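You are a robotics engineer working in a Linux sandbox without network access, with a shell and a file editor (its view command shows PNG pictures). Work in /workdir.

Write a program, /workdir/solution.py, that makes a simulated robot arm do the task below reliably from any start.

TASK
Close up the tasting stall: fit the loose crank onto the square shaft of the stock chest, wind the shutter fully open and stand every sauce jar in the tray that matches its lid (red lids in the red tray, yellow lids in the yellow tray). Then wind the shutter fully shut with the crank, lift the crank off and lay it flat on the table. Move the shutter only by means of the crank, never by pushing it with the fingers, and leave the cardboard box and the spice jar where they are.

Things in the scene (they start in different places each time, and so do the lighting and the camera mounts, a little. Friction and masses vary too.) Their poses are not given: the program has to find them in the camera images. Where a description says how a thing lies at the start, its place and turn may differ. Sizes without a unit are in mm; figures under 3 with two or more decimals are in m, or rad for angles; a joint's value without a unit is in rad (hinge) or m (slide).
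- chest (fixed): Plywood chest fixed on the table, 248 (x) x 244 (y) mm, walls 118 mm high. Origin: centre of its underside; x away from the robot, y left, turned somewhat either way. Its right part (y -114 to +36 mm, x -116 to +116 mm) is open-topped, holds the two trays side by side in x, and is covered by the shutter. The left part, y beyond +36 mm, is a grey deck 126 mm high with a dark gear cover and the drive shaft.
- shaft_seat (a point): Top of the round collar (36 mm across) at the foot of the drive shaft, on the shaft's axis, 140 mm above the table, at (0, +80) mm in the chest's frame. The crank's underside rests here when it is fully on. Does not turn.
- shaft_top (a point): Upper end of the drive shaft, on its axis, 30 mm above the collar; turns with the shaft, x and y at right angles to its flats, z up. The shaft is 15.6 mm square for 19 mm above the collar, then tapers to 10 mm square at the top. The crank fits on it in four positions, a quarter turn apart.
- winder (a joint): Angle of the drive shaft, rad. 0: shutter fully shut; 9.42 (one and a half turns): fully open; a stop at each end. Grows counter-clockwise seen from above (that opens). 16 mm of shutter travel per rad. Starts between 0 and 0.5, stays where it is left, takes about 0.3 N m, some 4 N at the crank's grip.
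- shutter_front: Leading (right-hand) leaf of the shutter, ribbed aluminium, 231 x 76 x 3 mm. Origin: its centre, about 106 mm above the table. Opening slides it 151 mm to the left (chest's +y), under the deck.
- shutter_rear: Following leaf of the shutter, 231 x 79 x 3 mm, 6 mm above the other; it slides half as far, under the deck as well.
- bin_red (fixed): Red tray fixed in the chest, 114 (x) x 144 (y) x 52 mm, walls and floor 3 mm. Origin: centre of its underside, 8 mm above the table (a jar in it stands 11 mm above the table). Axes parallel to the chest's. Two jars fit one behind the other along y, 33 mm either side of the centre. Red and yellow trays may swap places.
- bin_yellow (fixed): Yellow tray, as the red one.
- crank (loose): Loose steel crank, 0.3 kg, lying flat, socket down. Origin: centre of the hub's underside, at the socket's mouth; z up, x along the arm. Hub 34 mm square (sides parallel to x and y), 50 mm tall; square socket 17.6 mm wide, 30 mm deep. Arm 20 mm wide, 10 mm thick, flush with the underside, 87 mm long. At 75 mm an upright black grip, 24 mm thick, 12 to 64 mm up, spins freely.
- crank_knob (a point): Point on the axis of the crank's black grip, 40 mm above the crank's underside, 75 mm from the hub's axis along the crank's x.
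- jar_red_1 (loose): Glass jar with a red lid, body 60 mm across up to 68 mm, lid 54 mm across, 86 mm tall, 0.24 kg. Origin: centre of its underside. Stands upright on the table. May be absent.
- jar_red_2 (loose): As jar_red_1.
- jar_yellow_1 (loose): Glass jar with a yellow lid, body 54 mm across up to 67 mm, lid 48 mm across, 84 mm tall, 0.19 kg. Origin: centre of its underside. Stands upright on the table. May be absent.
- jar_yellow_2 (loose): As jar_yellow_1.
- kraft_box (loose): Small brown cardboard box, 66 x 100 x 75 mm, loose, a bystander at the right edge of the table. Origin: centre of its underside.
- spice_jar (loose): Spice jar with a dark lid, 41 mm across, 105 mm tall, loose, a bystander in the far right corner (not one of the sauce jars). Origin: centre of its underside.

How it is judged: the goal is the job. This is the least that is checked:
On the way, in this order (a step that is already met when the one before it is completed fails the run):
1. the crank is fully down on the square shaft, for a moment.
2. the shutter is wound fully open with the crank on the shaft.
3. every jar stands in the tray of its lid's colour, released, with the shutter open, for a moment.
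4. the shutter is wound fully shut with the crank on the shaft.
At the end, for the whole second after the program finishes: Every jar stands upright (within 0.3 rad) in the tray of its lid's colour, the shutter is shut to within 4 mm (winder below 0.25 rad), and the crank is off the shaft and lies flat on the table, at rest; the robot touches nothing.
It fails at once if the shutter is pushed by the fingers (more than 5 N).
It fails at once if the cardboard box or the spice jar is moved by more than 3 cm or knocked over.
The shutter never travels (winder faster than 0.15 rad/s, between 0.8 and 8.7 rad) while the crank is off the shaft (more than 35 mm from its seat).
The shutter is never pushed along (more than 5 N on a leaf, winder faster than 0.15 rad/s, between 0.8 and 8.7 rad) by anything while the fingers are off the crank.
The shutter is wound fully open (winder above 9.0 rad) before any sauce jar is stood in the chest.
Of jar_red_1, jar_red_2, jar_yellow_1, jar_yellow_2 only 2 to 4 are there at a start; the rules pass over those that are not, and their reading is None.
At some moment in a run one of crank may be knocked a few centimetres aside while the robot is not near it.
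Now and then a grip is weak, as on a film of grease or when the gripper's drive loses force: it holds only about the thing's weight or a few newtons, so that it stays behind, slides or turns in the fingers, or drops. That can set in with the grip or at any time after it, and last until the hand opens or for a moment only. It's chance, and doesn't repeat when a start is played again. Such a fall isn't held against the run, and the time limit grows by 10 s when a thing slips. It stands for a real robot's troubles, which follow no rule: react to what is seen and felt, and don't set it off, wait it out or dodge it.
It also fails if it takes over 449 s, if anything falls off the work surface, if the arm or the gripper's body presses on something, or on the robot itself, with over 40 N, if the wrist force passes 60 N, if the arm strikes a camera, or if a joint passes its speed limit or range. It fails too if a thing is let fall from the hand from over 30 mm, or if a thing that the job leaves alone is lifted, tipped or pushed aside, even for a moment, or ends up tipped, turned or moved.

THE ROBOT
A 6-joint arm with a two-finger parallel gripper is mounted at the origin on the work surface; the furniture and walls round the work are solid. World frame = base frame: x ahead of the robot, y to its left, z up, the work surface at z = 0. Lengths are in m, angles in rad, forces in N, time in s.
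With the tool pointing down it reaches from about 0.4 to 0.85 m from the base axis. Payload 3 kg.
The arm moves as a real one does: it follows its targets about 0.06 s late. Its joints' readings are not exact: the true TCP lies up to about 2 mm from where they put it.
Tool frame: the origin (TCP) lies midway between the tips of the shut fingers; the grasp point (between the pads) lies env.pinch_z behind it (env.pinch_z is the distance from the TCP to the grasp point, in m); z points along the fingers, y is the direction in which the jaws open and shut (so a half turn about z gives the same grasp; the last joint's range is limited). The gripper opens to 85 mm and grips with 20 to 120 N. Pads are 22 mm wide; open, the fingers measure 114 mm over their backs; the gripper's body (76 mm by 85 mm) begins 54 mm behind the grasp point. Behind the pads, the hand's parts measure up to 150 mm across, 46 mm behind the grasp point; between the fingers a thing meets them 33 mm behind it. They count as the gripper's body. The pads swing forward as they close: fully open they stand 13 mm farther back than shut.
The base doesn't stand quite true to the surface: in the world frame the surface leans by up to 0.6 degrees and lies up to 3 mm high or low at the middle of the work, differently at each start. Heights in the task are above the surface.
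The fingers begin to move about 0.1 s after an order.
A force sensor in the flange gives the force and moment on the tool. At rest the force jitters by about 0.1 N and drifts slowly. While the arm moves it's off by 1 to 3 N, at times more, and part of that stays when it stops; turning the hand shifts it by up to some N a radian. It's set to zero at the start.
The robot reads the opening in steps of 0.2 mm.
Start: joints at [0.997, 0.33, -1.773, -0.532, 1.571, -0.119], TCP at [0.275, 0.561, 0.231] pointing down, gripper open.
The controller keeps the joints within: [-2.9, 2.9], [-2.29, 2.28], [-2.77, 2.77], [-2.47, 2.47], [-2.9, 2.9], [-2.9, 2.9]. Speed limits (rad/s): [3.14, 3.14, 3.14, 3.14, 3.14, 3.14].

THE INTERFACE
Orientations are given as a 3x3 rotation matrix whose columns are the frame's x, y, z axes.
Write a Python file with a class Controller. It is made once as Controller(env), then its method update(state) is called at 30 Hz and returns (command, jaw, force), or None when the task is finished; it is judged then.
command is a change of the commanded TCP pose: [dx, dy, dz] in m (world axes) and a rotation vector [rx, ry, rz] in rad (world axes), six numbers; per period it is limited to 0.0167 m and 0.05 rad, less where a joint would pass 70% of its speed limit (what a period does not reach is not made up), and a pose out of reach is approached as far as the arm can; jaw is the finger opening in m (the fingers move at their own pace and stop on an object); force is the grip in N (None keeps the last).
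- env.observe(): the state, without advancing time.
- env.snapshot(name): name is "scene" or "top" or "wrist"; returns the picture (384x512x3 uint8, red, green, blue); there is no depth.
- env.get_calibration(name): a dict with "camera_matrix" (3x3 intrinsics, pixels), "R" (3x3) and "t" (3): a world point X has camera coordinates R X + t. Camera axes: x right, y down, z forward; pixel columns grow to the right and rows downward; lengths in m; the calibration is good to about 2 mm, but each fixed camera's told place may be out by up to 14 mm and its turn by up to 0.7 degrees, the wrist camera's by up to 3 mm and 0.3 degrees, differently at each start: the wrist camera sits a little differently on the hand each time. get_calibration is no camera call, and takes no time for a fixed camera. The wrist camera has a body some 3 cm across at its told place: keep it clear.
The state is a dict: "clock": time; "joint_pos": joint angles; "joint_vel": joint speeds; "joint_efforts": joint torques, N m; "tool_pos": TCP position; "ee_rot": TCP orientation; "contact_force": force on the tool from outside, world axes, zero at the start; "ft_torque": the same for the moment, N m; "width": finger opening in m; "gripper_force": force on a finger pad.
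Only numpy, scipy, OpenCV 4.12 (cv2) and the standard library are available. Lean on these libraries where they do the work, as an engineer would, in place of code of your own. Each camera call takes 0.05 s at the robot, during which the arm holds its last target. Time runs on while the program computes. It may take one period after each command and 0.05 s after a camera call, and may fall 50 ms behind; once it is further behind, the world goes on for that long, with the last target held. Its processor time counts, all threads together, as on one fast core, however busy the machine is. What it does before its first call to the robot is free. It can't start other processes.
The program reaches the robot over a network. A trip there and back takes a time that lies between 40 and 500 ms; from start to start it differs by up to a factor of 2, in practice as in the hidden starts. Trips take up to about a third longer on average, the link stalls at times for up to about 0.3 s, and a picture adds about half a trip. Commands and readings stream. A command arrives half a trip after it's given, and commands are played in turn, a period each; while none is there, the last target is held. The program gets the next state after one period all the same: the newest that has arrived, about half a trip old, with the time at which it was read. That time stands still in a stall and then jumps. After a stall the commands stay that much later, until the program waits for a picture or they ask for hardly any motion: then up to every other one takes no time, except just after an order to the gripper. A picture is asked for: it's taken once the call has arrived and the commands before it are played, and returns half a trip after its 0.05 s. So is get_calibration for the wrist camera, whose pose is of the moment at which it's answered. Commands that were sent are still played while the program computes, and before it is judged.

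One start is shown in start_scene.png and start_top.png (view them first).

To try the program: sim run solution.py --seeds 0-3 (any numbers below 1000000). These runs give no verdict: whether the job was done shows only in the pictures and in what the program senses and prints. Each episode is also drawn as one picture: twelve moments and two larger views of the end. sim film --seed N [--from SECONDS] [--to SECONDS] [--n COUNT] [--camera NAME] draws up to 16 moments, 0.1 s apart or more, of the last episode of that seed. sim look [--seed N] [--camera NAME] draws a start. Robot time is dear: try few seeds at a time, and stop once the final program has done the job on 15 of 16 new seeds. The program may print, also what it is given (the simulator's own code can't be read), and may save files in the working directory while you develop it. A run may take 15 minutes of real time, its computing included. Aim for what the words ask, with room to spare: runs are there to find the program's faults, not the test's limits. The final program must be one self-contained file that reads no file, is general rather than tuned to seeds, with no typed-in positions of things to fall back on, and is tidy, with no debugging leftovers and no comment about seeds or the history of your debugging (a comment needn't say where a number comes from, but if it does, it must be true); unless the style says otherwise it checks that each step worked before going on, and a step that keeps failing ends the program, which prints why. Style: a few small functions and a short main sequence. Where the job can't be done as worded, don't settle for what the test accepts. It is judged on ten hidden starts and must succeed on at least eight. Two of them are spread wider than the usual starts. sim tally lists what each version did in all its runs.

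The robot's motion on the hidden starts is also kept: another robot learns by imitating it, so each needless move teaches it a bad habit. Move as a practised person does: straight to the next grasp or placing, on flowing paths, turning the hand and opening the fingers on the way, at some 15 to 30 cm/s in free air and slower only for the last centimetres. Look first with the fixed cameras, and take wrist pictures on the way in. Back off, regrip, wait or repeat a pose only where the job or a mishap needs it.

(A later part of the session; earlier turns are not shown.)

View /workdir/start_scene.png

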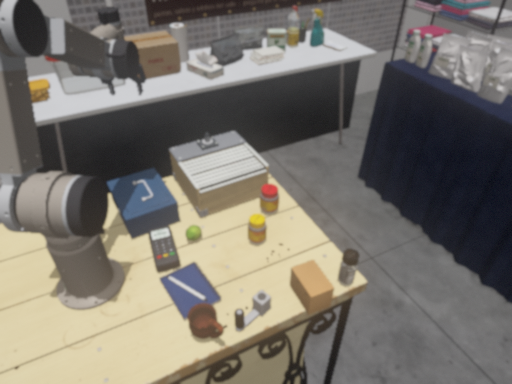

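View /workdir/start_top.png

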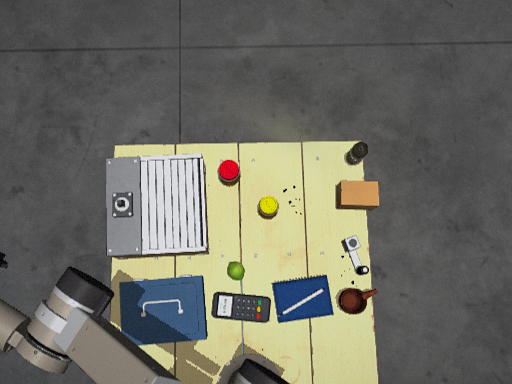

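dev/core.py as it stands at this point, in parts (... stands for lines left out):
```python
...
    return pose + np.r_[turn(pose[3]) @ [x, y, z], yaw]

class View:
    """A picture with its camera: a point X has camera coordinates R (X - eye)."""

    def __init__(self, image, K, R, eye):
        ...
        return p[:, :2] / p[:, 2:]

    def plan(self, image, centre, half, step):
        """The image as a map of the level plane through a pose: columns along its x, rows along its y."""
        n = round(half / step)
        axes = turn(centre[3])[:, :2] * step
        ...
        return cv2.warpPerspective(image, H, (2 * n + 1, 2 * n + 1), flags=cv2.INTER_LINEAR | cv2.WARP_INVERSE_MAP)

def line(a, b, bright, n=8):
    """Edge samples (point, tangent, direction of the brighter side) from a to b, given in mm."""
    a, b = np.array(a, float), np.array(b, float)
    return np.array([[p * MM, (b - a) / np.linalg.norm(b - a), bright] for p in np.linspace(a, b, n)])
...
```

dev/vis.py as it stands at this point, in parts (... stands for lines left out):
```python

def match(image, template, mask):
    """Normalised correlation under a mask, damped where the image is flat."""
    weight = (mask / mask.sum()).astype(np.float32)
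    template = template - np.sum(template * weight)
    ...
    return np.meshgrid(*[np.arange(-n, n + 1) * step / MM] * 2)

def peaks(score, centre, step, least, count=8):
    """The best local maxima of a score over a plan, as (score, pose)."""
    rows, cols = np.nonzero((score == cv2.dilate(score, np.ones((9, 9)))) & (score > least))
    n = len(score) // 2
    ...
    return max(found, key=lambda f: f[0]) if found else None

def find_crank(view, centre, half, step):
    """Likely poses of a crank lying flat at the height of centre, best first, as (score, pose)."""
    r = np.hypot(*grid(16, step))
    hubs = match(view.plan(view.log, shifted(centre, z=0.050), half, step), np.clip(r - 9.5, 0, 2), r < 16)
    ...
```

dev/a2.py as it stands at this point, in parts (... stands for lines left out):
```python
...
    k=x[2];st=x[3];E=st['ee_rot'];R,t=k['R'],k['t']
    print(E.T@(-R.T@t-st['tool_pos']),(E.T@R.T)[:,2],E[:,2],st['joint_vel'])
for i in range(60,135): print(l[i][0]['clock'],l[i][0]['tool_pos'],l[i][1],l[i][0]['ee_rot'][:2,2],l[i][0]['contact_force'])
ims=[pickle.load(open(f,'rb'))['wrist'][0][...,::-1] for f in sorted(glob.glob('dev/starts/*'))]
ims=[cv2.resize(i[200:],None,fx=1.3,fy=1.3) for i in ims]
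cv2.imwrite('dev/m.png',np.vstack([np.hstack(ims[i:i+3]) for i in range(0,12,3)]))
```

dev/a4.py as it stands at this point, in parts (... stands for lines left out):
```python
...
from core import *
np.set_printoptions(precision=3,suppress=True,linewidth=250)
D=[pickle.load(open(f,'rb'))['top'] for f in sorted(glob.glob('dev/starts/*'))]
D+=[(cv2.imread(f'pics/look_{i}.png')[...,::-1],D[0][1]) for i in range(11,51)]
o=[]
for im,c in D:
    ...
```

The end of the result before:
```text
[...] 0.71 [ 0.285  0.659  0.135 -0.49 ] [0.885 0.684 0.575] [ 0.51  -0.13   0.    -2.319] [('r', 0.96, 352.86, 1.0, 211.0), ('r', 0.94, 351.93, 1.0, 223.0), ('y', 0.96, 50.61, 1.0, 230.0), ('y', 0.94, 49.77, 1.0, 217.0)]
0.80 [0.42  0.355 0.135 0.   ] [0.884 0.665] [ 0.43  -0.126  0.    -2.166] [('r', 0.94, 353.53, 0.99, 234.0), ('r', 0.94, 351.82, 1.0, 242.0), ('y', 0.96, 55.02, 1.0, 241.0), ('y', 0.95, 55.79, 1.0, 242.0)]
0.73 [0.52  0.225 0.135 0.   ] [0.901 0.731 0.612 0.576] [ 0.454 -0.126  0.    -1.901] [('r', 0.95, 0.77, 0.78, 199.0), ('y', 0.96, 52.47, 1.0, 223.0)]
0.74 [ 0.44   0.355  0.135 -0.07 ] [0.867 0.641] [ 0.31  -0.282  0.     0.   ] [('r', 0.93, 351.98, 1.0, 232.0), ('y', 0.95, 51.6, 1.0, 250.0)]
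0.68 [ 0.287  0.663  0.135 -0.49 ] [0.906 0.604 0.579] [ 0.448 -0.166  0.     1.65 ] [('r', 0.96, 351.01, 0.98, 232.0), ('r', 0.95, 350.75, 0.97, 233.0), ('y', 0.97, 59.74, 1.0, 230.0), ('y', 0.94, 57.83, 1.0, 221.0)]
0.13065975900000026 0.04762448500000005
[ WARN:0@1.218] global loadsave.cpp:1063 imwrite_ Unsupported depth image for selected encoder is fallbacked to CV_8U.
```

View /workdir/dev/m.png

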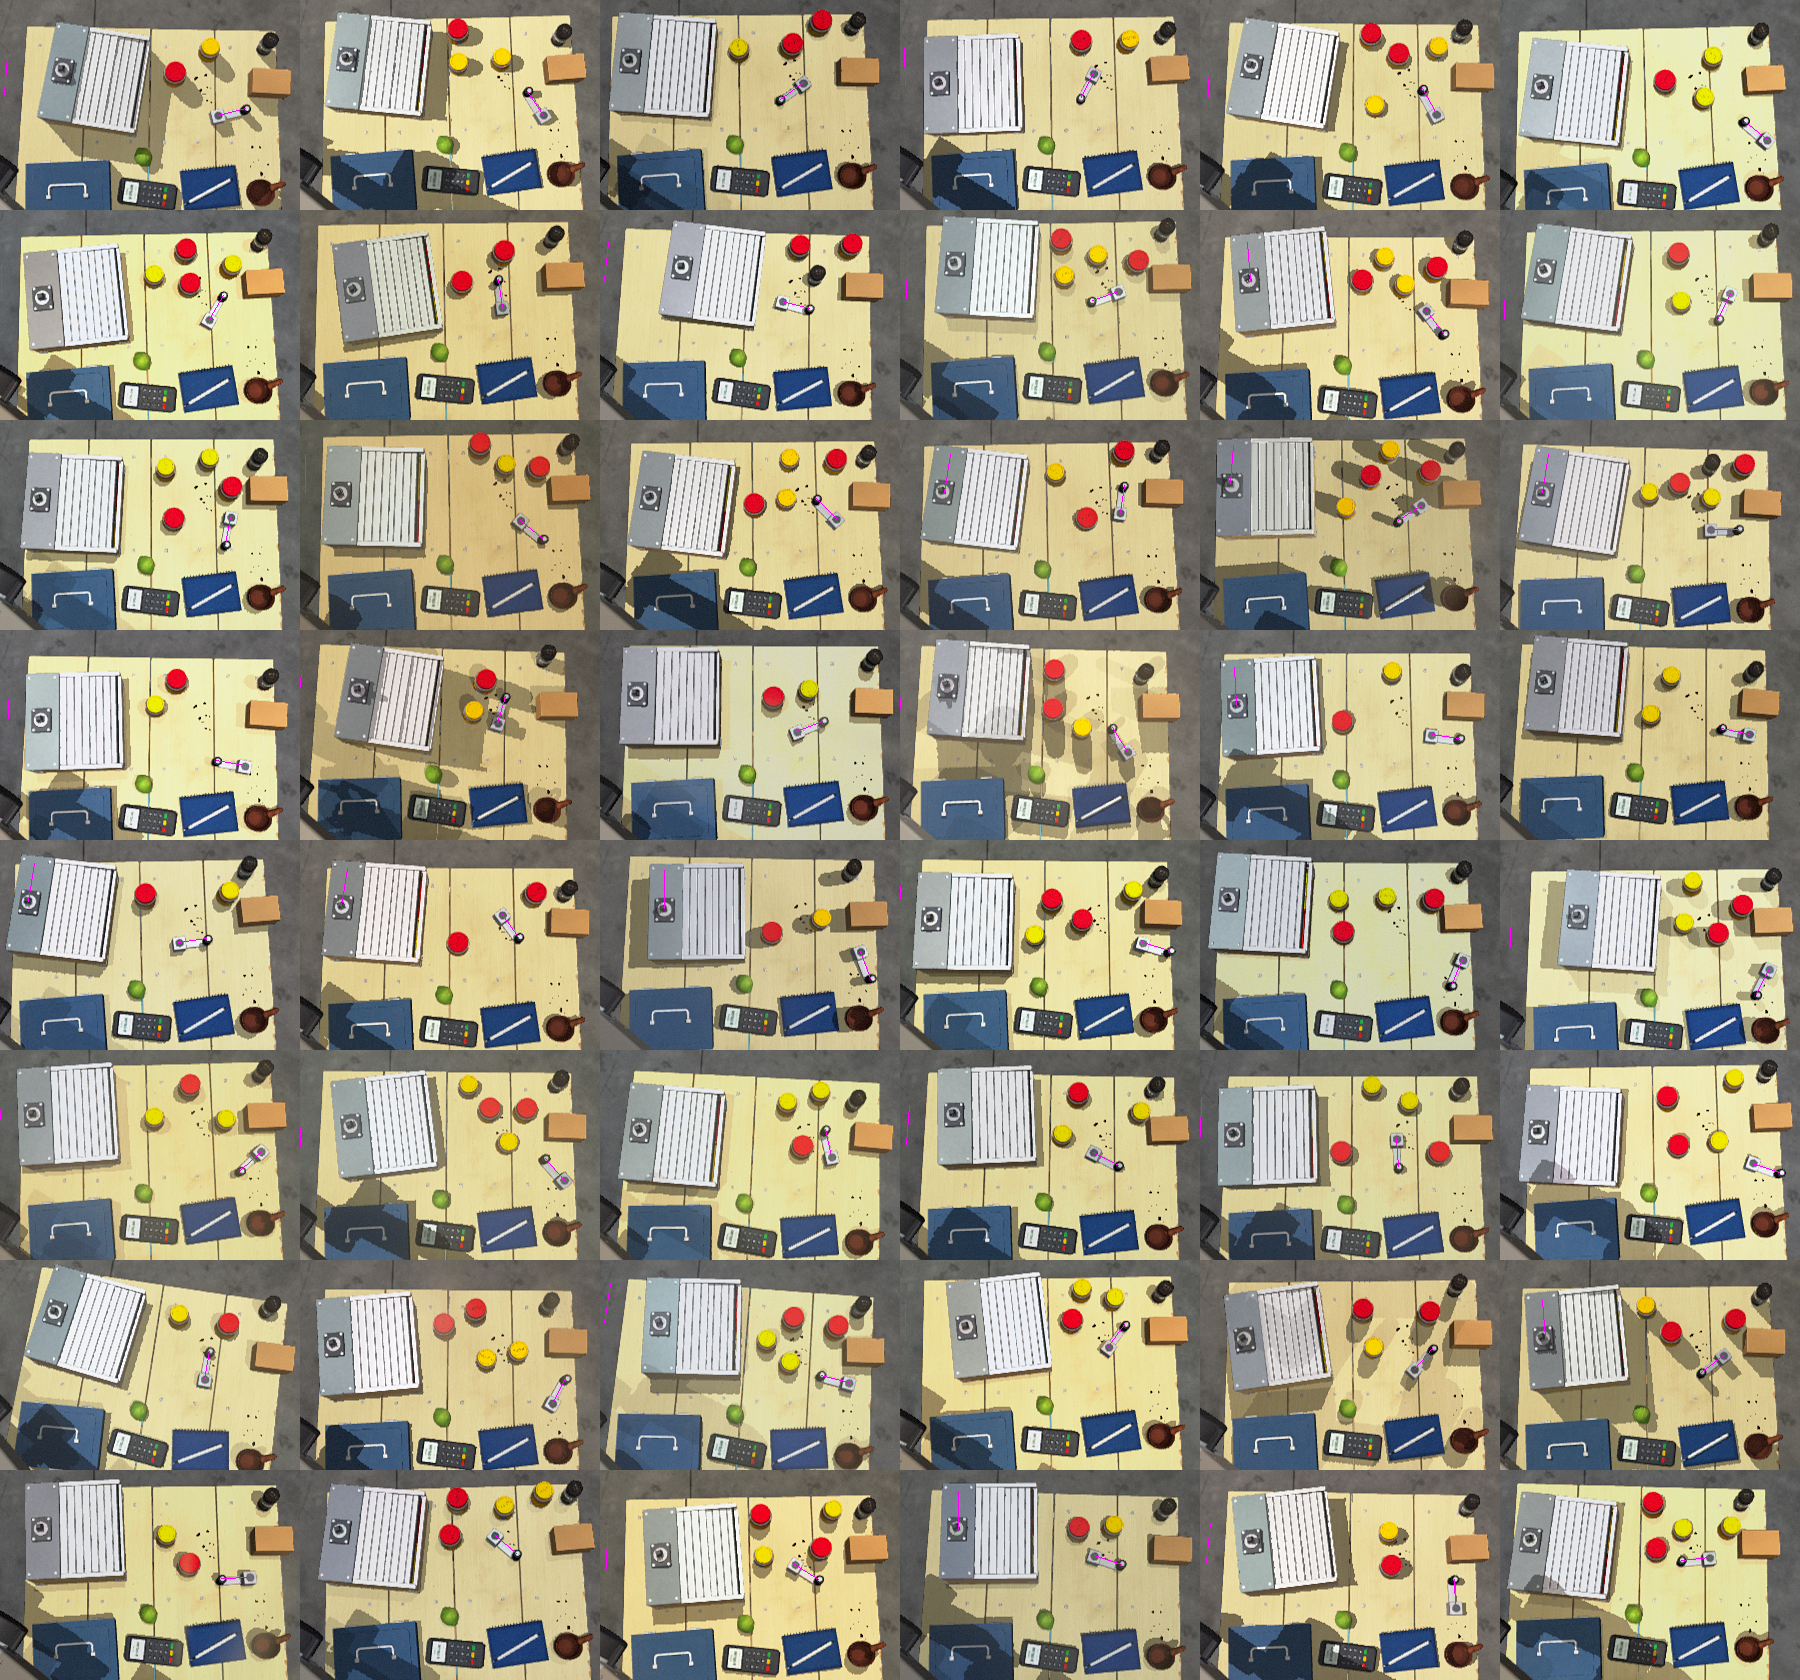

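```bash
cd /workdir; cat > solution.py <<'E'
"""Close up the tasting stall: fit the crank, open the shutter, stow the jars, shut it, put the crank down.

A pose is an array (x, y, z, yaw) in the world frame; the hand always points down. Every action is a
generator that yields one motion command per control period.
"""
import cv2
import numpy as np
from scipy.optimize import least_squares
from scipy.spatial.transform import Rotation

MM = 1e-3
PERIOD = 1 / 30
QUARTER = np.pi / 2
TRIES = 4

FAST, NEAR, SLOW = 0.27, 0.12, 0.035      # m/s: in free air, among things, last centimetres
TURN_RATE, WIND_RATE = 1.2, 1.8           # rad/s of the hand and of the crank
WORK_AREA, WORK_HALF = np.array([0.5, 0, 0, 0]), 0.42   # the square in front of the robot that is searched

SEAT_HEIGHT, SHAFT_LENGTH, DECK_HEIGHT, TRAY_FLOOR = 0.140, 0.030, 0.126, 0.011
FULLY_OPEN = 9.42
CRANK_RADIUS, CRANK_HEIGHT, HUB_WIDTH, KNOB_WIDTH = 0.075, 0.065, 0.034, 0.024
PLAY = np.arcsin(17.6 / 15.6 / np.sqrt(2)) - np.pi / 4   # free turn of the socket on the shaft, either way
CRANK_GRASP, CRANK_OPENING = 0.024, 0.048                # TCP above the crank's underside; jaws round it
JAR_GRASP = 0.018                                        # TCP below the top of the lid
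LID_RADIUS = {"red": 0.027, "yellow": 0.024}
JAR_HEIGHT = {"red": 0.086, "yellow": 0.084}
HUES = {"red": (-20, 9), "yellow": (38, 68), "kraft": (18, 38)}


class Mishap(Exception):
    """A step did not work and may be tried again."""


class Failure(Exception):
    """The job cannot be finished."""


# ---------------------------------------------------------------- geometry

def wrap(angle):
    return (angle + np.pi) % (2 * np.pi) - np.pi


def turn(yaw, pitch=0.0):
    return Rotation.from_euler("ZY", [yaw, pitch]).as_matrix()


def shifted(pose, x=0.0, y=0.0, z=0.0, yaw=0.0):
    """The pose moved along its own axes."""
    return pose + np.r_[turn(pose[3]) @ [x, y, z], yaw]


def at(pose, z=None, yaw=None):
    """The pose with another height or yaw."""
    return np.r_[pose[:2], pose[2] if z is None else z, pose[3] if yaw is None else yaw]


def local(pose, points):
    return (points[..., :3] - pose[:3]) @ turn(pose[3])


def apart(a, b):
    return np.linalg.norm((a - b)[..., :2], axis=-1)


def wrist_angle(pose):
    """Turn of the last joint with the hand at a pose; the arm's plane passes 74 mm beside the base axis."""
    return pose[3] - np.arctan2(pose[1], pose[0]) + np.arcsin(0.074 / np.hypot(*pose[:2]))


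def unwound(pose):
    """The same hand pose with the last joint nearest the middle of its range."""
    return shifted(pose, yaw=wrap(wrist_angle(pose)) - wrist_angle(pose))


def tips_back(opening):
    """How far the fingertips stand behind the TCP: the pads swing on 57.5 mm links."""
    return 0.0572 - np.sqrt(0.0575 ** 2 - (opening / 2 - 0.0057) ** 2)


def clearance(pose, opening, tops):
    """Level gap between the hand at a pose and the nearest of the points on top of other things."""
    x, y, z = local(pose, tops).T
    z = z - tips_back(opening)
    half_x = np.interp(z, [0.03, 0.04, 0.06, 0.065], [0.011, 0.020, 0.020, 0.040])
    half_y = opening / 2 + np.interp(z, [0, 0.03, 0.045], [0.009, 0.015, 0.033])
    dx, dy = abs(x) - half_x, abs(y) - half_y
    gap = np.where((dx > 0) & (dy > 0), np.hypot(dx, dy), np.maximum(dx, dy))
    return np.min(gap[z > -0.005], initial=1.0)


def best_grasp(options, opening, tops):
    """Of (pose, effort) options, the easiest that leaves room for the hand and the last joint."""
    def cost(option):
        pose, effort = option
        crowding = max(0.015 - clearance(pose, opening, tops), 0) / 0.003
        return effort + crowding + 100 * max(abs(wrist_angle(pose)) - 2.6, 0)
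    return min(options, key=cost)[0]


def smoothed(times, values, window):
    """A piecewise linear schedule, sampled every period, with its corners rounded over a time window."""
    kernel = np.hanning(round(window / PERIOD) + 2)[1:-1]
    clock = np.arange(-len(kernel) + 2, np.ceil(times[-1] / PERIOD) + len(kernel)) * PERIOD
    return np.convolve(np.interp(clock, times, values), kernel / kernel.sum(), "valid")


# ---------------------------------------------------------------- image tools

class View:
    """A picture with its camera: a point X has camera coordinates R (X - eye)."""

    def __init__(self, image, K, R, eye):
        self.rgb = image.astype(np.float32)
        self.grey = cv2.cvtColor(self.rgb, cv2.COLOR_RGB2GRAY)
        self.log = np.log(self.grey + 20)
        self.K, self.R, self.eye = K, R, eye

    def project(self, points):
        p = (points - self.eye) @ (self.K @ self.R).T
        return p[:, :2] / p[:, 2:]

    def plan(self, image, centre, half, step):
        """The image as a map of the level plane through a pose: columns along its x, rows along its y."""
        n = round(half / step)
        axes = turn(centre[3])[:, :2] * step
        H = self.K @ self.R @ np.c_[axes, centre[:3] - axes @ [n, n] - self.eye]
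        return cv2.warpPerspective(image, H, (2 * n + 1,) * 2, flags=cv2.INTER_LINEAR | cv2.WARP_INVERSE_MAP)

    def coloured(self, colour, least_saturation=0.52):
        hue, saturation, value = cv2.split(cv2.cvtColor(self.rgb, cv2.COLOR_RGB2HSV))
        low, high = HUES[colour]
        return np.float32(((hue - low) % 360 < high - low) & (saturation > least_saturation) & (value > 40))


def grid(half, step):
    """x and y, in mm, of the cells of a square template reaching half mm."""
    n = round(half * MM / step)
    return np.meshgrid(*[np.arange(-n, n + 1) * step / MM] * 2)


def cells(mask, centre, step):
    """World points of the marked cells of a plan."""
    xy = (np.argwhere(mask)[:, ::-1] - len(mask) // 2) * step
    return centre[:3] + xy @ turn(centre[3])[:, :2].T


def peaks(score, centre, step, least, count=8):
    """The best local maxima of a score over a plan, as (score, pose)."""
    top = (score == cv2.dilate(score, np.ones((11, 11)))) & (score > least)
    found = sorted(zip(score[top], cells(top, centre, step)), key=lambda f: -f[0])
    return [(value, np.r_[point, centre[3]]) for value, point in found[:count]]


def match(image, template, mask):
    """Normalised correlation under a mask, damped where the image is flat."""
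    weight = np.float32(mask / mask.sum())
    template = template - np.sum(template * weight)
    kernel = np.float32(template * weight / np.sqrt(np.sum(template ** 2 * weight)))
    variance = cv2.filter2D(image ** 2, -1, weight) - cv2.filter2D(image, -1, weight) ** 2
    return cv2.filter2D(image, -1, kernel) / np.sqrt(np.maximum(variance, 0) + 0.005)


def line(a, b, bright, n=12):
    """Edge samples (point, tangent, direction of the brighter side) from a to b, given in mm."""
    tangent = np.subtract(b, a) / np.linalg.norm(np.subtract(b, a))
    return np.array([[p * MM, tangent, bright] for p in np.linspace(a, b, n)])


def circle(centre, radius, bright_inside, n=24):
    """Edge samples round a level circle, given in mm."""
    rays = [np.array([np.cos(a), np.sin(a), 0]) for a in np.arange(n) * 2 * np.pi / n]
    return np.array([[(centre + radius * r) * MM, [-r[1], r[0], 0], -r if bright_inside else r] for r in rays])


def upright(pose):
    return turn(pose[3]), pose[:3]


def unturned(point):
    return np.eye(3), point


def fit_edges(view, image, edges, place, guess, reaches=(5, 3, 2)):
    """Fit a model's edges to an image, searching ever fewer pixels; place(q) gives its rotation and origin.

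    Returns the fitted q and the share of the edge samples in view that the image confirms.
    """
    def pixels(q, points):
        R, origin = place(q)
        return view.project(points @ R.T + origin)

    def misfit(dq):
        return (np.sum((pixels(q + dq, points) - start) * normal, axis=1) - offset)[found]

    q, points = np.array(guess, float), edges[:, 0]
    for reach in reaches:
        start = pixels(q, points)
        normal = (pixels(q, points + MM * edges[:, 1]) - start)[:, ::-1] * [1, -1]
        side = np.sign(np.sum(normal * (pixels(q, points + MM * edges[:, 2]) - start), axis=1))
        normal *= (side / np.linalg.norm(normal, axis=1))[:, None]
        steps = np.arange(-reach - 1, reach + 1.01, 1 / 8)
        probes = np.float32(start[:, None] + steps[:, None] * normal[:, None])
        profile = cv2.blur(cv2.remap(image, probes, None, cv2.INTER_CUBIC, borderMode=cv2.BORDER_REPLICATE), (7, 1))
        rise = profile[:, 16:] - profile[:, :-16]
        offset = steps[8:-8][rise.argmax(axis=1)]
        in_view = np.all((start > 3) & (start < np.array(image.shape[::-1]) - 4), axis=1)
        found = in_view & (rise.max(axis=1) > 6) & (abs(offset) < reach)
        if found.sum() < 4 * len(q):
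            return q, 0.0
        fit = least_squares(misfit, np.zeros(len(q)), loss="soft_l1" if reach > 4 else "cauchy",
                            f_scale=reach / 6, x_scale=0.01, ftol=1e-4, max_nfev=15)
        q = q + fit.x
    return q, np.sum(abs(fit.fun) < 0.8) / in_view.sum()


# ---------------------------------------------------------------- finding things

SEAT_EDGES = np.concatenate(
    [circle((0, 0, 0), 18, True), line((-105, -43.7, -14), (105, -43.7, -14), (0, -1, 0), 20)]
    + [circle((x, y, -2), 3.7, True, 8) for x in (-25, 25) for y in (-19, 19)])
HUB_DISC = circle((0, 0, 50), 10.7, False, 32)
CRANK_EDGES = np.concatenate([HUB_DISC, circle((75, 0, 65), 6, True)])


def pad_offset(view, opening):
    """Where the finger pads appear, less where they are, in a view given in the tool's frame."""
    y, z = opening / 2 / MM, -tips_back(opening) / MM
    edges = np.concatenate([line((-8, s * y, z), (8, s * y, z), (0, -s, 0)) for s in (-1, 1)]
                           + [line((-11, s * y, z - 3), (-11, s * y, z - 18), (0, -s, 0)) for s in (-1, 1)])
    rough, _ = fit_edges(view, 40 * view.log, edges, unturned, np.zeros(3), (11, 5))
    offset, quality = fit_edges(view, view.grey, edges, unturned, rough, (3, 2))
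    print("DBG pad", offset, quality)
    return offset if quality > 0.7 and np.linalg.norm(offset) < 0.007 else None


def find_seat(view, centre, half, step, yaws):
    """Rough pose of the shaft's seat, with the chest's yaw, from the look of the gear cover and the deck."""
    x, y = grid(55, step)
    template = np.where(y < -44, 1.0, 0.55)
    template[(abs(x) < 30) & (abs(y) < 24)] = 0
    template[(np.hypot(x, y) < 18) | (np.hypot(abs(x) - 25, abs(y) - 19) < 3.7)] = 1
    template[np.hypot(x, y) < 9] = 0
    found = []
    for yaw in yaws:
        turned = shifted(centre, yaw=yaw)
        plan = view.plan(view.log, turned, half, step)
        score = match(plan, template, y < 40) + match(plan, template, (abs(x) < 32) & (abs(y) < 26))
        found += peaks(score / 2, turned, step, 0.25, 1)
    if not found:
        raise Mishap("the chest is not in sight")
    return max(found, key=lambda f: f[0])[1]


def measure_seat(view, rough):
    guess = find_seat(view, rough, 0.10, 0.0012, (-0.1, 0, 0.1))
    seat, quality = fit_edges(view, view.grey, SEAT_EDGES, upright, guess, (6, 4, 3, 2))
    print("DBG seat", rough, seat, quality)
    if quality < 0.6 or abs(seat[2] - SEAT_HEIGHT) > 0.012:
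        raise Mishap("the shaft's seat cannot be made out")
    return seat


def measure_winder(view, seat):
    """The shaft's turn in the chest, within a quarter turn: where its flats stand out best from the collar."""
    angles = np.arange(-0.4, QUARTER - 0.4, 0.02)
    scores = []
    for angle in angles:
        plan = view.plan(view.log, shifted(seat, z=0.017, yaw=angle), 0.010, 0.00025)
        flats = [np.rot90(plan, k)[:16, 14:-14] for k in range(4)]
        scores.append(sum(np.max(np.mean(flat[:-3] - flat[3:], axis=1)) ** 2 for flat in flats))
    return angles[np.argmax(np.convolve(scores, np.hanning(9), "same"))]


def find_cranks(view, centre, half, step):
    """Likely poses of a crank lying flat at the height of centre, best first, as (score, pose)."""
    r = np.hypot(*grid(16, step))
    hubs = match(view.plan(view.log, shifted(centre, z=0.050), half, step), np.clip(r - 9.5, 0, 2), r < 16)
    caps = match(view.plan(view.log, shifted(centre, z=0.065), half, step), np.clip(7 - r, 0, 2), r < 11)
    caps = peaks(caps, centre, step, 0.4, 20)
    found = [((hub_score + cap_score) / 2, at(hub, yaw=np.arctan2(*(cap - hub)[1::-1])))
             for hub_score, hub in peaks(hubs, centre, step, 0.4) for cap_score, cap in caps
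             if abs(apart(hub, cap) - CRANK_RADIUS) < 0.006]
    return sorted(found, key=lambda f: -f[0])


def measure_crank(view, rough):
    for _, guess in find_cranks(view, rough, 0.16, 0.001)[:3]:
        crank, quality = fit_edges(view, view.grey, CRANK_EDGES, upright, guess, (3, 2, 2))
        print("DBG crank", rough, crank, quality, _)
        if quality > 0.7 and abs(crank[2] - rough[2]) < 0.015:
            return crank
    raise Mishap("the crank is not lying where it was seen")


def measure_held_crank(view, hand):
    """How far the hub's top lies off its place in the hand: along the pads, upwards, and in tilt."""
    def place(q):
        R = turn(hand[3], q[2])
        return R, shifted(hand, q[0], 0, q[1] + 0.050 - CRANK_GRASP)[:3] - R @ [0, 0, 0.050]
    q, quality = fit_edges(view, view.grey, HUB_DISC, place, np.zeros(3), (8, 5, 3, 2))
    print("DBG held", q, quality)
    return q if quality > 0.6 else None


def find_jars(view, colour, centre, half, step):
    """Rough places of the upright jars of a colour that stand at the height of centre."""
    radius = LID_RADIUS[colour] / MM
    r = np.hypot(*grid(radius + 6, step))
    lid, rim = np.clip(radius + 1 - r, 0, 3), (r > radius + 1) & (r < radius + 6)
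    plan = view.plan(view.coloured(colour), shifted(centre, z=JAR_HEIGHT[colour]), half, step)
    score = cv2.filter2D(plan, -1, lid / lid.sum() - 0.5 * rim / rim.sum())
    return [pose for _, pose in peaks(score, centre, step, 0.62)]


def measure_jar(view, colour, rough, within=0.05):
    """The foot of the upright jar nearest a rough place, or None."""
    edges = circle((0, 0, JAR_HEIGHT[colour] / MM), LID_RADIUS[colour] / MM, True, 48)
    red, green, blue = cv2.split(view.rgb)
    image = red - (green if colour == "red" else blue) / 2
    for guess in sorted(find_jars(view, colour, rough, 0.09, 0.0015), key=lambda pose: apart(pose, rough))[:1]:
        foot, quality = fit_edges(view, image, edges, unturned, guess[:3])
        print("DBG jar", colour, rough, foot, quality)
        if quality > 0.55 and abs(foot[2] - rough[2]) < 0.012 and apart(foot, rough[:3]) < within:
            return np.r_[foot, 0]
    return None


def disc(centre, radius, height):
    return circle((0, 0, 0), radius / MM, True)[:, 0] + [*centre[:2], height]


def find_bystanders(view):
    """Points on top of the cardboard box and of the spice jar's dark lid."""
    dark = np.float32(view.grey < 0.28 * np.percentile(view.grey, 90))
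    tops = []
    for mask, height, size in ((view.coloured("kraft", 0.4), 0.075, 15), (dark, 0.105, 9)):
        centre = at(WORK_AREA, z=height)
        plan = np.uint8(view.plan(mask, centre, WORK_HALF, 0.003) > 0.3)
        plan = cv2.morphologyEx(plan, cv2.MORPH_CLOSE, np.ones((3, 3)))
        plan = cv2.morphologyEx(plan, cv2.MORPH_OPEN, cv2.getStructuringElement(cv2.MORPH_ELLIPSE, (size, size)))
        tops.append(cells(plan, centre, 0.003))
    return np.concatenate(tops)


def tray_centre(seat, side):
    """Middle of the floor of the far (side +1) or near (side -1) tray."""
    return shifted(seat, 0.058 * side, -0.119, TRAY_FLOOR - SEAT_HEIGHT)


def find_tray_sides(view, seat):
    """Which side of the open chest each colour's tray is on."""
    redness = view.coloured("red", 0.4) - view.coloured("yellow", 0.4)
    far, near = (view.plan(redness, shifted(tray_centre(seat, side), z=0.03), 0.045, 0.003).mean() for side in (1, -1))
    print("DBG trays", far, near)
    if far * near > -0.05:
        raise Mishap("the trays cannot be seen")
    return {"red": np.sign(far), "yellow": np.sign(near)}


# ---------------------------------------------------------------- the robot

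class Robot:
    """The arm's commanded pose, its newest readings, its cameras and its basic moves."""

    def __init__(self, env):
        self.env = env
        told = env.get_calibration("wrist")
        self.state = env.observe()
        hand = self.state["ee_rot"]
        self.pose = np.r_[self.state["tool_pos"], np.arctan2(hand[1, 0], hand[0, 0])]
        self.jaw, self.force, self.held_width = 0.085, 40.0, None
        self.K, self.camera_turn = told["camera_matrix"], told["R"] @ hand
        self.camera_place = hand.T @ (-told["R"].T @ told["t"] - self.pose[:3])

    def calibrate_wrist_camera(self):
        """Correct the camera's told place by where it sees the finger pads."""
        view = View(self.env.snapshot("wrist"), self.K, self.camera_turn, self.camera_place)
        offset = pad_offset(view, self.state["width"])
        if offset is not None:
            self.camera_place = self.camera_place - offset

    def top_view(self):
        told = self.env.get_calibration("top")
        return View(self.env.snapshot("top"), told["camera_matrix"], told["R"], -told["R"].T @ told["t"])

    def wrist_view(self):
        """Let the arm come to rest, then take a wrist picture."""
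        yield from self.wait(0.4)
        image = self.env.snapshot("wrist")
        self.state = self.env.observe()
        hand, tcp = self.state["ee_rot"], self.state["tool_pos"]
        return View(image, self.K, self.camera_turn @ hand.T, tcp + hand @ self.camera_place)

    def viewpoint(self, pose, behind=0.0):
        """The hand pose, of the same height and yaw, that has the wrist camera over a pose."""
        hand = shifted(pose, behind - self.camera_place[0], self.camera_place[1])
        radius = np.hypot(*hand[:2])
        return np.r_[hand[:2] * np.clip(radius, 0.40, 0.82) / radius, hand[2:]]

    def step_to(self, pose):
        change, self.pose = pose - self.pose, pose
        return np.r_[change[:3], 0, 0, change[3]]

    def follow(self, poses, until=None):
        """Play poses, one a period; returns True if until() cut that short."""
        for pose in poses:
            if until and until():
                return True
            yield self.step_to(pose)
        return False

    def wait(self, seconds, until=None):
        return (yield from self.follow([self.pose] * round(seconds / PERIOD), until))

    def move(self, *legs, until=None, rounding=0.55):
        """One flowing move along legs of (pose, speed)."""
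        poses = np.array([self.pose] + [pose for pose, _ in legs])
        spans = [max(np.linalg.norm(d[:3]) / speed, abs(d[3]) / TURN_RATE, 1e-6)
                 for d, (_, speed) in zip(np.diff(poses, axis=0), legs)]
        path = [smoothed(np.cumsum([0] + spans), values, rounding) for values in poses.T]
        return (yield from self.follow(np.transpose(path), until))

    def pushed(self, direction, limit):
        """A test of whether the outside force along a direction has grown by limit from now on."""
        start = self.state["contact_force"]
        return lambda: (self.state["contact_force"] - start) @ direction > limit

    def lost(self):
        return self.state["width"] < self.held_width - 0.005

    def grip(self, width, force, name):
        """Shut the fingers on a thing of a known width."""
        self.jaw, self.force, self.held_width = 0.0, force, width
        yield from self.wait(2.0, lambda: self.lost() or
                             self.state["width"] < width + 0.003 and self.state["gripper_force"] > 5)
        print("DBG grip", name, self.state["clock"], self.state["width"], self.state["gripper_force"])
        if abs(self.state["width"] - width) > 0.004:
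            raise Mishap(f"the fingers missed the {name}")

    def release(self, opening):
        width = self.state["width"]
        self.jaw = opening
        yield from self.wait(2.0, lambda: self.state["width"] > min(width + 0.002, opening - 0.002))


# ---------------------------------------------------------------- the job

class Job:
    """What is known of the stall, and the steps of closing it."""

    def __init__(self, robot):
        self.robot = robot

    def run(self):
        self.robot.calibrate_wrist_camera()
        self.survey()
        yield from self.inspect_shaft()
        yield from self.pick_crank()
        yield from self.fit_crank()
        yield from self.slide_to_knob()
        yield from self.wind(FULLY_OPEN, self.seat[3] - QUARTER)
        yield from self.robot.release(CRANK_OPENING)
        while self.jars:
            yield from self.stow_jar()
        yield from self.check_trays()
        yield from self.reach_knob()
        yield from self.wind(0.0, self.hub_yaw())
        yield from self.remove_crank()

    def survey(self):
        view = self.robot.top_view()
        self.seat = find_seat(view, at(WORK_AREA, z=SEAT_HEIGHT), WORK_HALF, 0.003, np.arange(-0.6, 0.61, 0.1))
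        self.crank = find_cranks(view, WORK_AREA, WORK_HALF, 0.002)[0][1]
        self.jars = [(colour, pose) for colour in LID_RADIUS for pose in find_jars(view, colour, WORK_AREA, WORK_HALF, 0.002)]
        self.bystanders = find_bystanders(view)
        self.stowed, self.sides = [], None
        print("DBG jars", self.jars)

    def correct(self, error):
        """Shift all that the top camera saw by an error that the wrist camera has shown up."""
        error = at(error, z=0, yaw=0)
        self.crank = self.crank + error
        self.jars = [(colour, pose + error) for colour, pose in self.jars]
        self.bystanders = self.bystanders + error[:3]

    def tops(self, jars):
        x, y = grid(124, 0.008)
        chest = cells(abs(y) < 123, at(shifted(self.seat, y=-0.08), z=DECK_HEIGHT), 0.008)
        return np.concatenate([self.bystanders, chest] + [disc(pose, 0.029, JAR_HEIGHT[c]) for c, pose in jars])

    def inspect_shaft(self):
        robot = self.robot
        yaw = np.clip((robot.pose[3] + self.crank_grasp()[3]) / 2, -0.6, 1.2)
        yield from robot.move((robot.viewpoint(at(self.seat, z=0.21, yaw=yaw)), FAST))
        view = yield from robot.wrist_view()
        seat = measure_seat(view, self.seat)
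        self.correct(seat - self.seat)
        self.seat, self.winder = seat, measure_winder(view, seat)
        print("DBG winder", self.winder)

    def crank_grasp(self):
        grasps = [unwound(shifted(self.crank, z=CRANK_GRASP, yaw=k * QUARTER)) for k in range(4)]
        options = [(pose, abs(pose[3] - self.robot.pose[3]) / 2 + abs(wrist_angle(pose)) / 4 + 1.5 * (k % 2))
                   for k, pose in enumerate(grasps)]
        return best_grasp(options, CRANK_OPENING, self.tops(self.jars))

    def pick_crank(self):
        robot = self.robot
        robot.jaw = CRANK_OPENING
        middle = at(shifted(self.crank, CRANK_RADIUS / 2, z=0.17), yaw=self.crank_grasp()[3])
        yield from robot.move((robot.viewpoint(middle, 0.015), FAST))
        crank = measure_crank((yield from robot.wrist_view()), self.crank)
        if apart(crank, self.crank) < 0.012:
            self.correct(crank - self.crank)
        self.crank = self.crank_place = crank
        grasp = self.crank_grasp()
        self.in_hand = wrap(crank[3] - grasp[3])
        yield from robot.move((shifted(grasp, z=0.09), FAST), (shifted(grasp, z=0.015), NEAR), (grasp, 2 * SLOW))
        yield from robot.grip(HUB_WIDTH, 80, "crank")

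    def on_shaft(self, fit, winder):
        """The crank's pose, fully down in one of its four fits, at an angle of the winder."""
        return shifted(self.seat, yaw=fit + winder)

    def fit_crank(self):
        robot = self.robot
        hands = {fit: unwound(shifted(self.on_shaft(fit, self.winder), z=CRANK_GRASP, yaw=-self.in_hand))
                 for fit in (0, -QUARTER, np.pi)}
        self.fit = min(hands, key=lambda fit: abs(hands[fit][3] - robot.pose[3]) + abs(wrist_angle(hands[fit])) ** 2 / 3)
        down = hands[self.fit]
        hover = shifted(down, z=SHAFT_LENGTH + 0.015)
        lifted = at(robot.pose, z=0.16)
        yield from robot.move((shifted(robot.pose, z=0.02), NEAR), (lifted, FAST),
                              (at(0.7 * lifted + 0.3 * hover, z=hover[2] + 0.01), FAST), (hover, FAST), until=robot.lost)
        view = yield from robot.wrist_view()
        if robot.lost():
            raise Mishap("the crank slipped from the fingers")
        slip = measure_held_crank(view, robot.pose)
        if (yield from robot.move((down, SLOW), until=robot.pushed([0, 0, 1], 12), rounding=0.3)):
            raise Mishap("the crank jammed on the shaft")
        self.crank = self.on_shaft(self.fit, self.winder)
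        yield from robot.release(CRANK_OPENING)

    def knob(self, yaw):
        return at(shifted(self.crank, CRANK_RADIUS, z=CRANK_GRASP), yaw=yaw)

    def slide_to_knob(self):
        robot = self.robot
        if abs(np.sin(self.in_hand)) > 0.5:
            return (yield from self.reach_knob())
        yield from robot.move((self.knob(robot.pose[3]), NEAR))
        yield from robot.grip(KNOB_WIDTH, 40, "crank's grip")

    def reach_knob(self):
        robot = self.robot
        robot.jaw = CRANK_OPENING
        knob = self.knob(robot.pose[3])
        clear = self.seat[2] + CRANK_HEIGHT + 0.025
        yield from robot.move((at(robot.pose, z=max(clear, robot.pose[2])), NEAR), (at(knob, z=clear), FAST), (knob, NEAR))
        yield from robot.grip(KNOB_WIDTH, 40, "crank's grip")

    def hub_yaw(self):
        yaws = [unwound(self.on_shaft(self.fit + half, 0))[3] for half in (0, np.pi)]
        return min(yaws, key=lambda yaw: abs(yaw + 0.3))

    def wind(self, goal, yaw):
        robot = self.robot
        way = np.sign(goal - self.winder)
        start, stop = self.crank[3], self.on_shaft(self.fit, goal + way * PLAY)[3]

        def arc(end, rate, rounding):
            span = [0, max(abs(end - self.crank[3]) / rate, abs(yaw - robot.pose[3]) / TURN_RATE)]
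            for angle, hand in zip(smoothed(span, [self.crank[3], end], rounding), smoothed(span, [robot.pose[3], yaw], rounding)):
                self.crank = at(self.seat, yaw=angle)
                yield self.knob(hand)

        if (yield from robot.follow(arc(stop - way * 0.1, WIND_RATE, 0.7), robot.lost)):
            raise Mishap("the crank's grip slipped from the fingers")
        yield from robot.wait(0.6)
        hit = yield from robot.follow(arc(stop + way * 0.1, 0.05, 0.1), robot.pushed(-way * turn(stop)[:, 1], 8))
        print("DBG stop", hit, way * (self.crank[3] - stop), robot.state["clock"])
        yield from robot.follow(arc(stop - way * PLAY / 2, 0.5, 0.2))
        self.winder = goal

    def jar_grasp(self, colour, jar):
        yaw = self.seat[3] - QUARTER
        options = [(at(shifted(jar, z=JAR_HEIGHT[colour] - JAR_GRASP), yaw=yaw + a), abs(a))
                   for a in np.arange(-0.9, 2.3, 0.15)]
        return best_grasp(options, 2 * LID_RADIUS[colour] + 0.016, self.tops(self.jars[1:]))

    def slot(self, colour):
        side = self.sides[colour]
        first = colour not in [c for c, _ in self.stowed]
        alone = first and [c for c, _ in self.jars].count(colour) == 1
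        return shifted(tray_centre(self.seat, side), -0.012 * side, -0.01 if alone else 0.033 if first else -0.033, yaw=-QUARTER)

    def stow_jar(self):
        robot = self.robot
        self.jars.sort(key=lambda jar: apart(jar[1], self.seat))
        colour, rough = self.jars[0]
        opening = 2 * LID_RADIUS[colour] + 0.016
        look = robot.viewpoint(at(self.jar_grasp(colour, rough), z=0.165), 0.025)
        clear = max(robot.pose[2] + 0.07, 0.175)
        yield from robot.move((at(robot.pose, z=clear), FAST), (at((robot.pose + look) / 2, z=clear), FAST), (look, FAST))
        robot.jaw = opening
        jar = measure_jar((yield from robot.wrist_view()), colour, rough)
        if jar is None:
            raise Mishap(f"the {colour} jar is not standing where it was seen")
        self.sides = self.sides or find_tray_sides(robot.top_view(), self.seat)
        grasp = self.jar_grasp(colour, rough) + at(jar - rough, yaw=0)
        yield from robot.move((shifted(grasp, z=0.055), FAST), (shifted(grasp, z=0.015), NEAR), (grasp, 2 * SLOW))
        yield from robot.grip(2 * LID_RADIUS[colour], 40, "jar")
        slot = self.slot(colour)
        down = shifted(slot, z=JAR_HEIGHT[colour] - JAR_GRASP)
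        clear = down[2] + 0.15
        if (yield from robot.move((shifted(grasp, z=0.015), NEAR), (at(grasp, z=clear), FAST), (at(down, z=clear), FAST),
                                  (shifted(down, z=0.015), 0.16), (down, SLOW), until=robot.lost)):
            raise Mishap("the jar slipped from the fingers")
        yield from robot.release(opening - 0.004)
        self.stowed.append((self.jars.pop(0)[0], slot))

    def check_trays(self):
        robot = self.robot
        look = robot.viewpoint(shifted(self.seat, y=-0.119, z=0.095, yaw=-QUARTER), 0.025)
        yield from robot.move((at(robot.pose, z=0.17), FAST), (look, FAST))
        view = yield from robot.wrist_view()
        for colour, slot in self.stowed:
            measure_jar(view, colour, slot)

    def remove_crank(self):
        robot = self.robot
        yield from robot.release(CRANK_OPENING)
        yaw = robot.pose[3] + wrap(2 * (self.crank[3] - robot.pose[3])) / 2
        hub = at(shifted(self.seat, z=CRANK_GRASP), yaw=yaw)
        yield from robot.move((hub, NEAR))
        yield from robot.grip(HUB_WIDTH, 80, "crank")
        middle = shifted(self.crank_place, CRANK_RADIUS / 2)
        down = at(shifted(at(middle, yaw=self.crank[3]), -CRANK_RADIUS / 2, z=CRANK_GRASP), yaw=yaw)
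        clear = hub[2] + SHAFT_LENGTH + 0.03
        if (yield from robot.move((shifted(hub, z=0.025), 2 * SLOW), (at(hub, z=clear), NEAR), (at(down, z=clear - 0.03), FAST),
                                  (shifted(down, z=0.015), FAST), (down, SLOW), until=robot.lost)):
            raise Mishap("the crank slipped from the fingers")
        yield from robot.release(CRANK_OPENING)
        yield from robot.move((shifted(down, z=0.12), FAST))
        measure_crank((yield from robot.wrist_view()), at(down, z=0))


class Controller:
    def __init__(self, env):
        cv2.setNumThreads(1)
        self.robot = Robot(env)
        self.commands = Job(self.robot).run()

    def update(self, state):
        self.robot.state = state
        try:
            return next(self.commands), self.robot.jaw, self.robot.force
        except StopIteration:
            print("The stall is closed up.")
        except (Mishap, Failure) as reason:
            print(f"Giving up: {reason}.")
        return None
E
cat > dev/tail.py <<'E'

import pickle as _pk
np.set_printoptions(precision=4,suppress=True,linewidth=200)
class _Env:
    def __init__(s,e): s.e=e; s.pics=[]
    def __getattr__(s,n): return getattr(s.e,n)
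_views=[]
_vi=View.__init__
def _vinit(s,image,K,R,eye):
    _vi(s,image,K,R,eye); _views.append((image,K,R,eye))
View.__init__=_vinit
_C=Controller
class Controller(_C):
    def __init__(s,env):
        s.log=[]; _views.clear(); super().__init__(env)
    def update(s,st):
        try: r=super().update(st)
        except Exception:
            import traceback; print(traceback.format_exc()); r=None
        g=s.commands; names=[]
        while g is not None and hasattr(g,'gi_code'): names.append(g.gi_code.co_name); g=g.gi_yieldfrom
        s.log.append((st,s.robot.pose.copy(),s.robot.jaw,'/'.join(names)))
        if r is None or (len(s.log)%150==0 and len(_views)>1):
            n=int(_views[1][0].sum())%1000000
            if len(s.log)<=150: print('LOG',n)
            with open('dev/logs/%d.pkl'%n,'ab' if len(s.log)>150 else 'wb') as f: _pk.dump((s.log[getattr(s,'a',0):],_views[getattr(s,'b',0):]),f)
            s.a,s.b=len(s.log),len(_views)
        return r
E
cat > dev/run.sh <<'E'
cd /workdir; mkdir -p dev/logs; cat solution.py dev/tail.py $2 > dev/try.py; sim run dev/try.py --seeds $1 | tee -a dev/all.txt
E
cat > dev/lib.py <<'E'
import sys,pickle,glob,time,os
sys.path.insert(0,'/workdir');sys.dont_write_bytecode=True
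from solution import *
np.set_printoptions(precision=4,suppress=True,linewidth=220)
def load(n):
    L,V=[],[]
    with open(n if '/' in str(n) else f'/workdir/dev/logs/{n}.pkl','rb') as f:
        while True:
            try: a,b=pickle.load(f);L+=a;V+=b
            except EOFError: return L,V
def tops():
    D=[pickle.load(open(f,'rb'))['top'] for f in sorted(glob.glob('dev/starts/*'))]
    D+=[(cv2.imread(f'pics/look_{i}.png')[...,::-1],D[0][1]) for i in range(11,51)]
    return [View(im,c['camera_matrix'],c['R'],-c['R'].T@c['t']) for im,c in D]
def sheet(ims,n=4,f='dev/m.png'):
    ims=[np.uint8(np.clip(i,0,255)) for i in ims];ims+= [ims[0]*0]*(-len(ims)%n)
    cv2.imwrite(f,np.vstack([np.hstack(ims[i:i+n]) for i in range(0,len(ims),n)])[...,::-1])
def dump(L,a,b,k=3):
    for s,p,j,n in L[::k]:
        if a<=s['clock']<=b: print('%.2f'%s['clock'],(s['tool_pos']*1e3).round(1),(p[:3]*1e3).round(1),s['contact_force'].round(1),s['ft_torque'].round(2),'%.1f %.0f'%(s['width']*1e3,s['gripper_force']),n[4:].replace('/follow',''))
E
cat > dev/a5.py <<'E'
from lib import *
o=[]
for v in tops():
    t=time.process_time();s=find_seat(v, at(WORK_AREA, z=SEAT_HEIGHT), WORK_HALF, 0.003, np.arange(-0.6, 0.61, 0.1));t=time.process_time()-t
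    m=v.rgb.copy();u=v.project(np.array([s[:3],shifted(s,.1)[:3]])).astype(int);cv2.line(m,tuple(u[0]),tuple(u[1]),(255,0,255))
    for u in v.project(find_bystanders(v))[::3].astype(int): cv2.circle(m,tuple(u),0,(0,255,255))
    for c in LID_RADIUS:
        for j in find_jars(v,c,WORK_AREA,WORK_HALF,.002): cv2.circle(m,tuple(v.project(j[None,:3]+[0,0,.085])[0].astype(int)),3,(0,0,255),-1)
    o.append(m[115:325,95:395])
print(t);sheet(o[4:],6)
E
python3 dev/a5.py
```

View /workdir/dev/m.png

```text
0.4293473569999975
```

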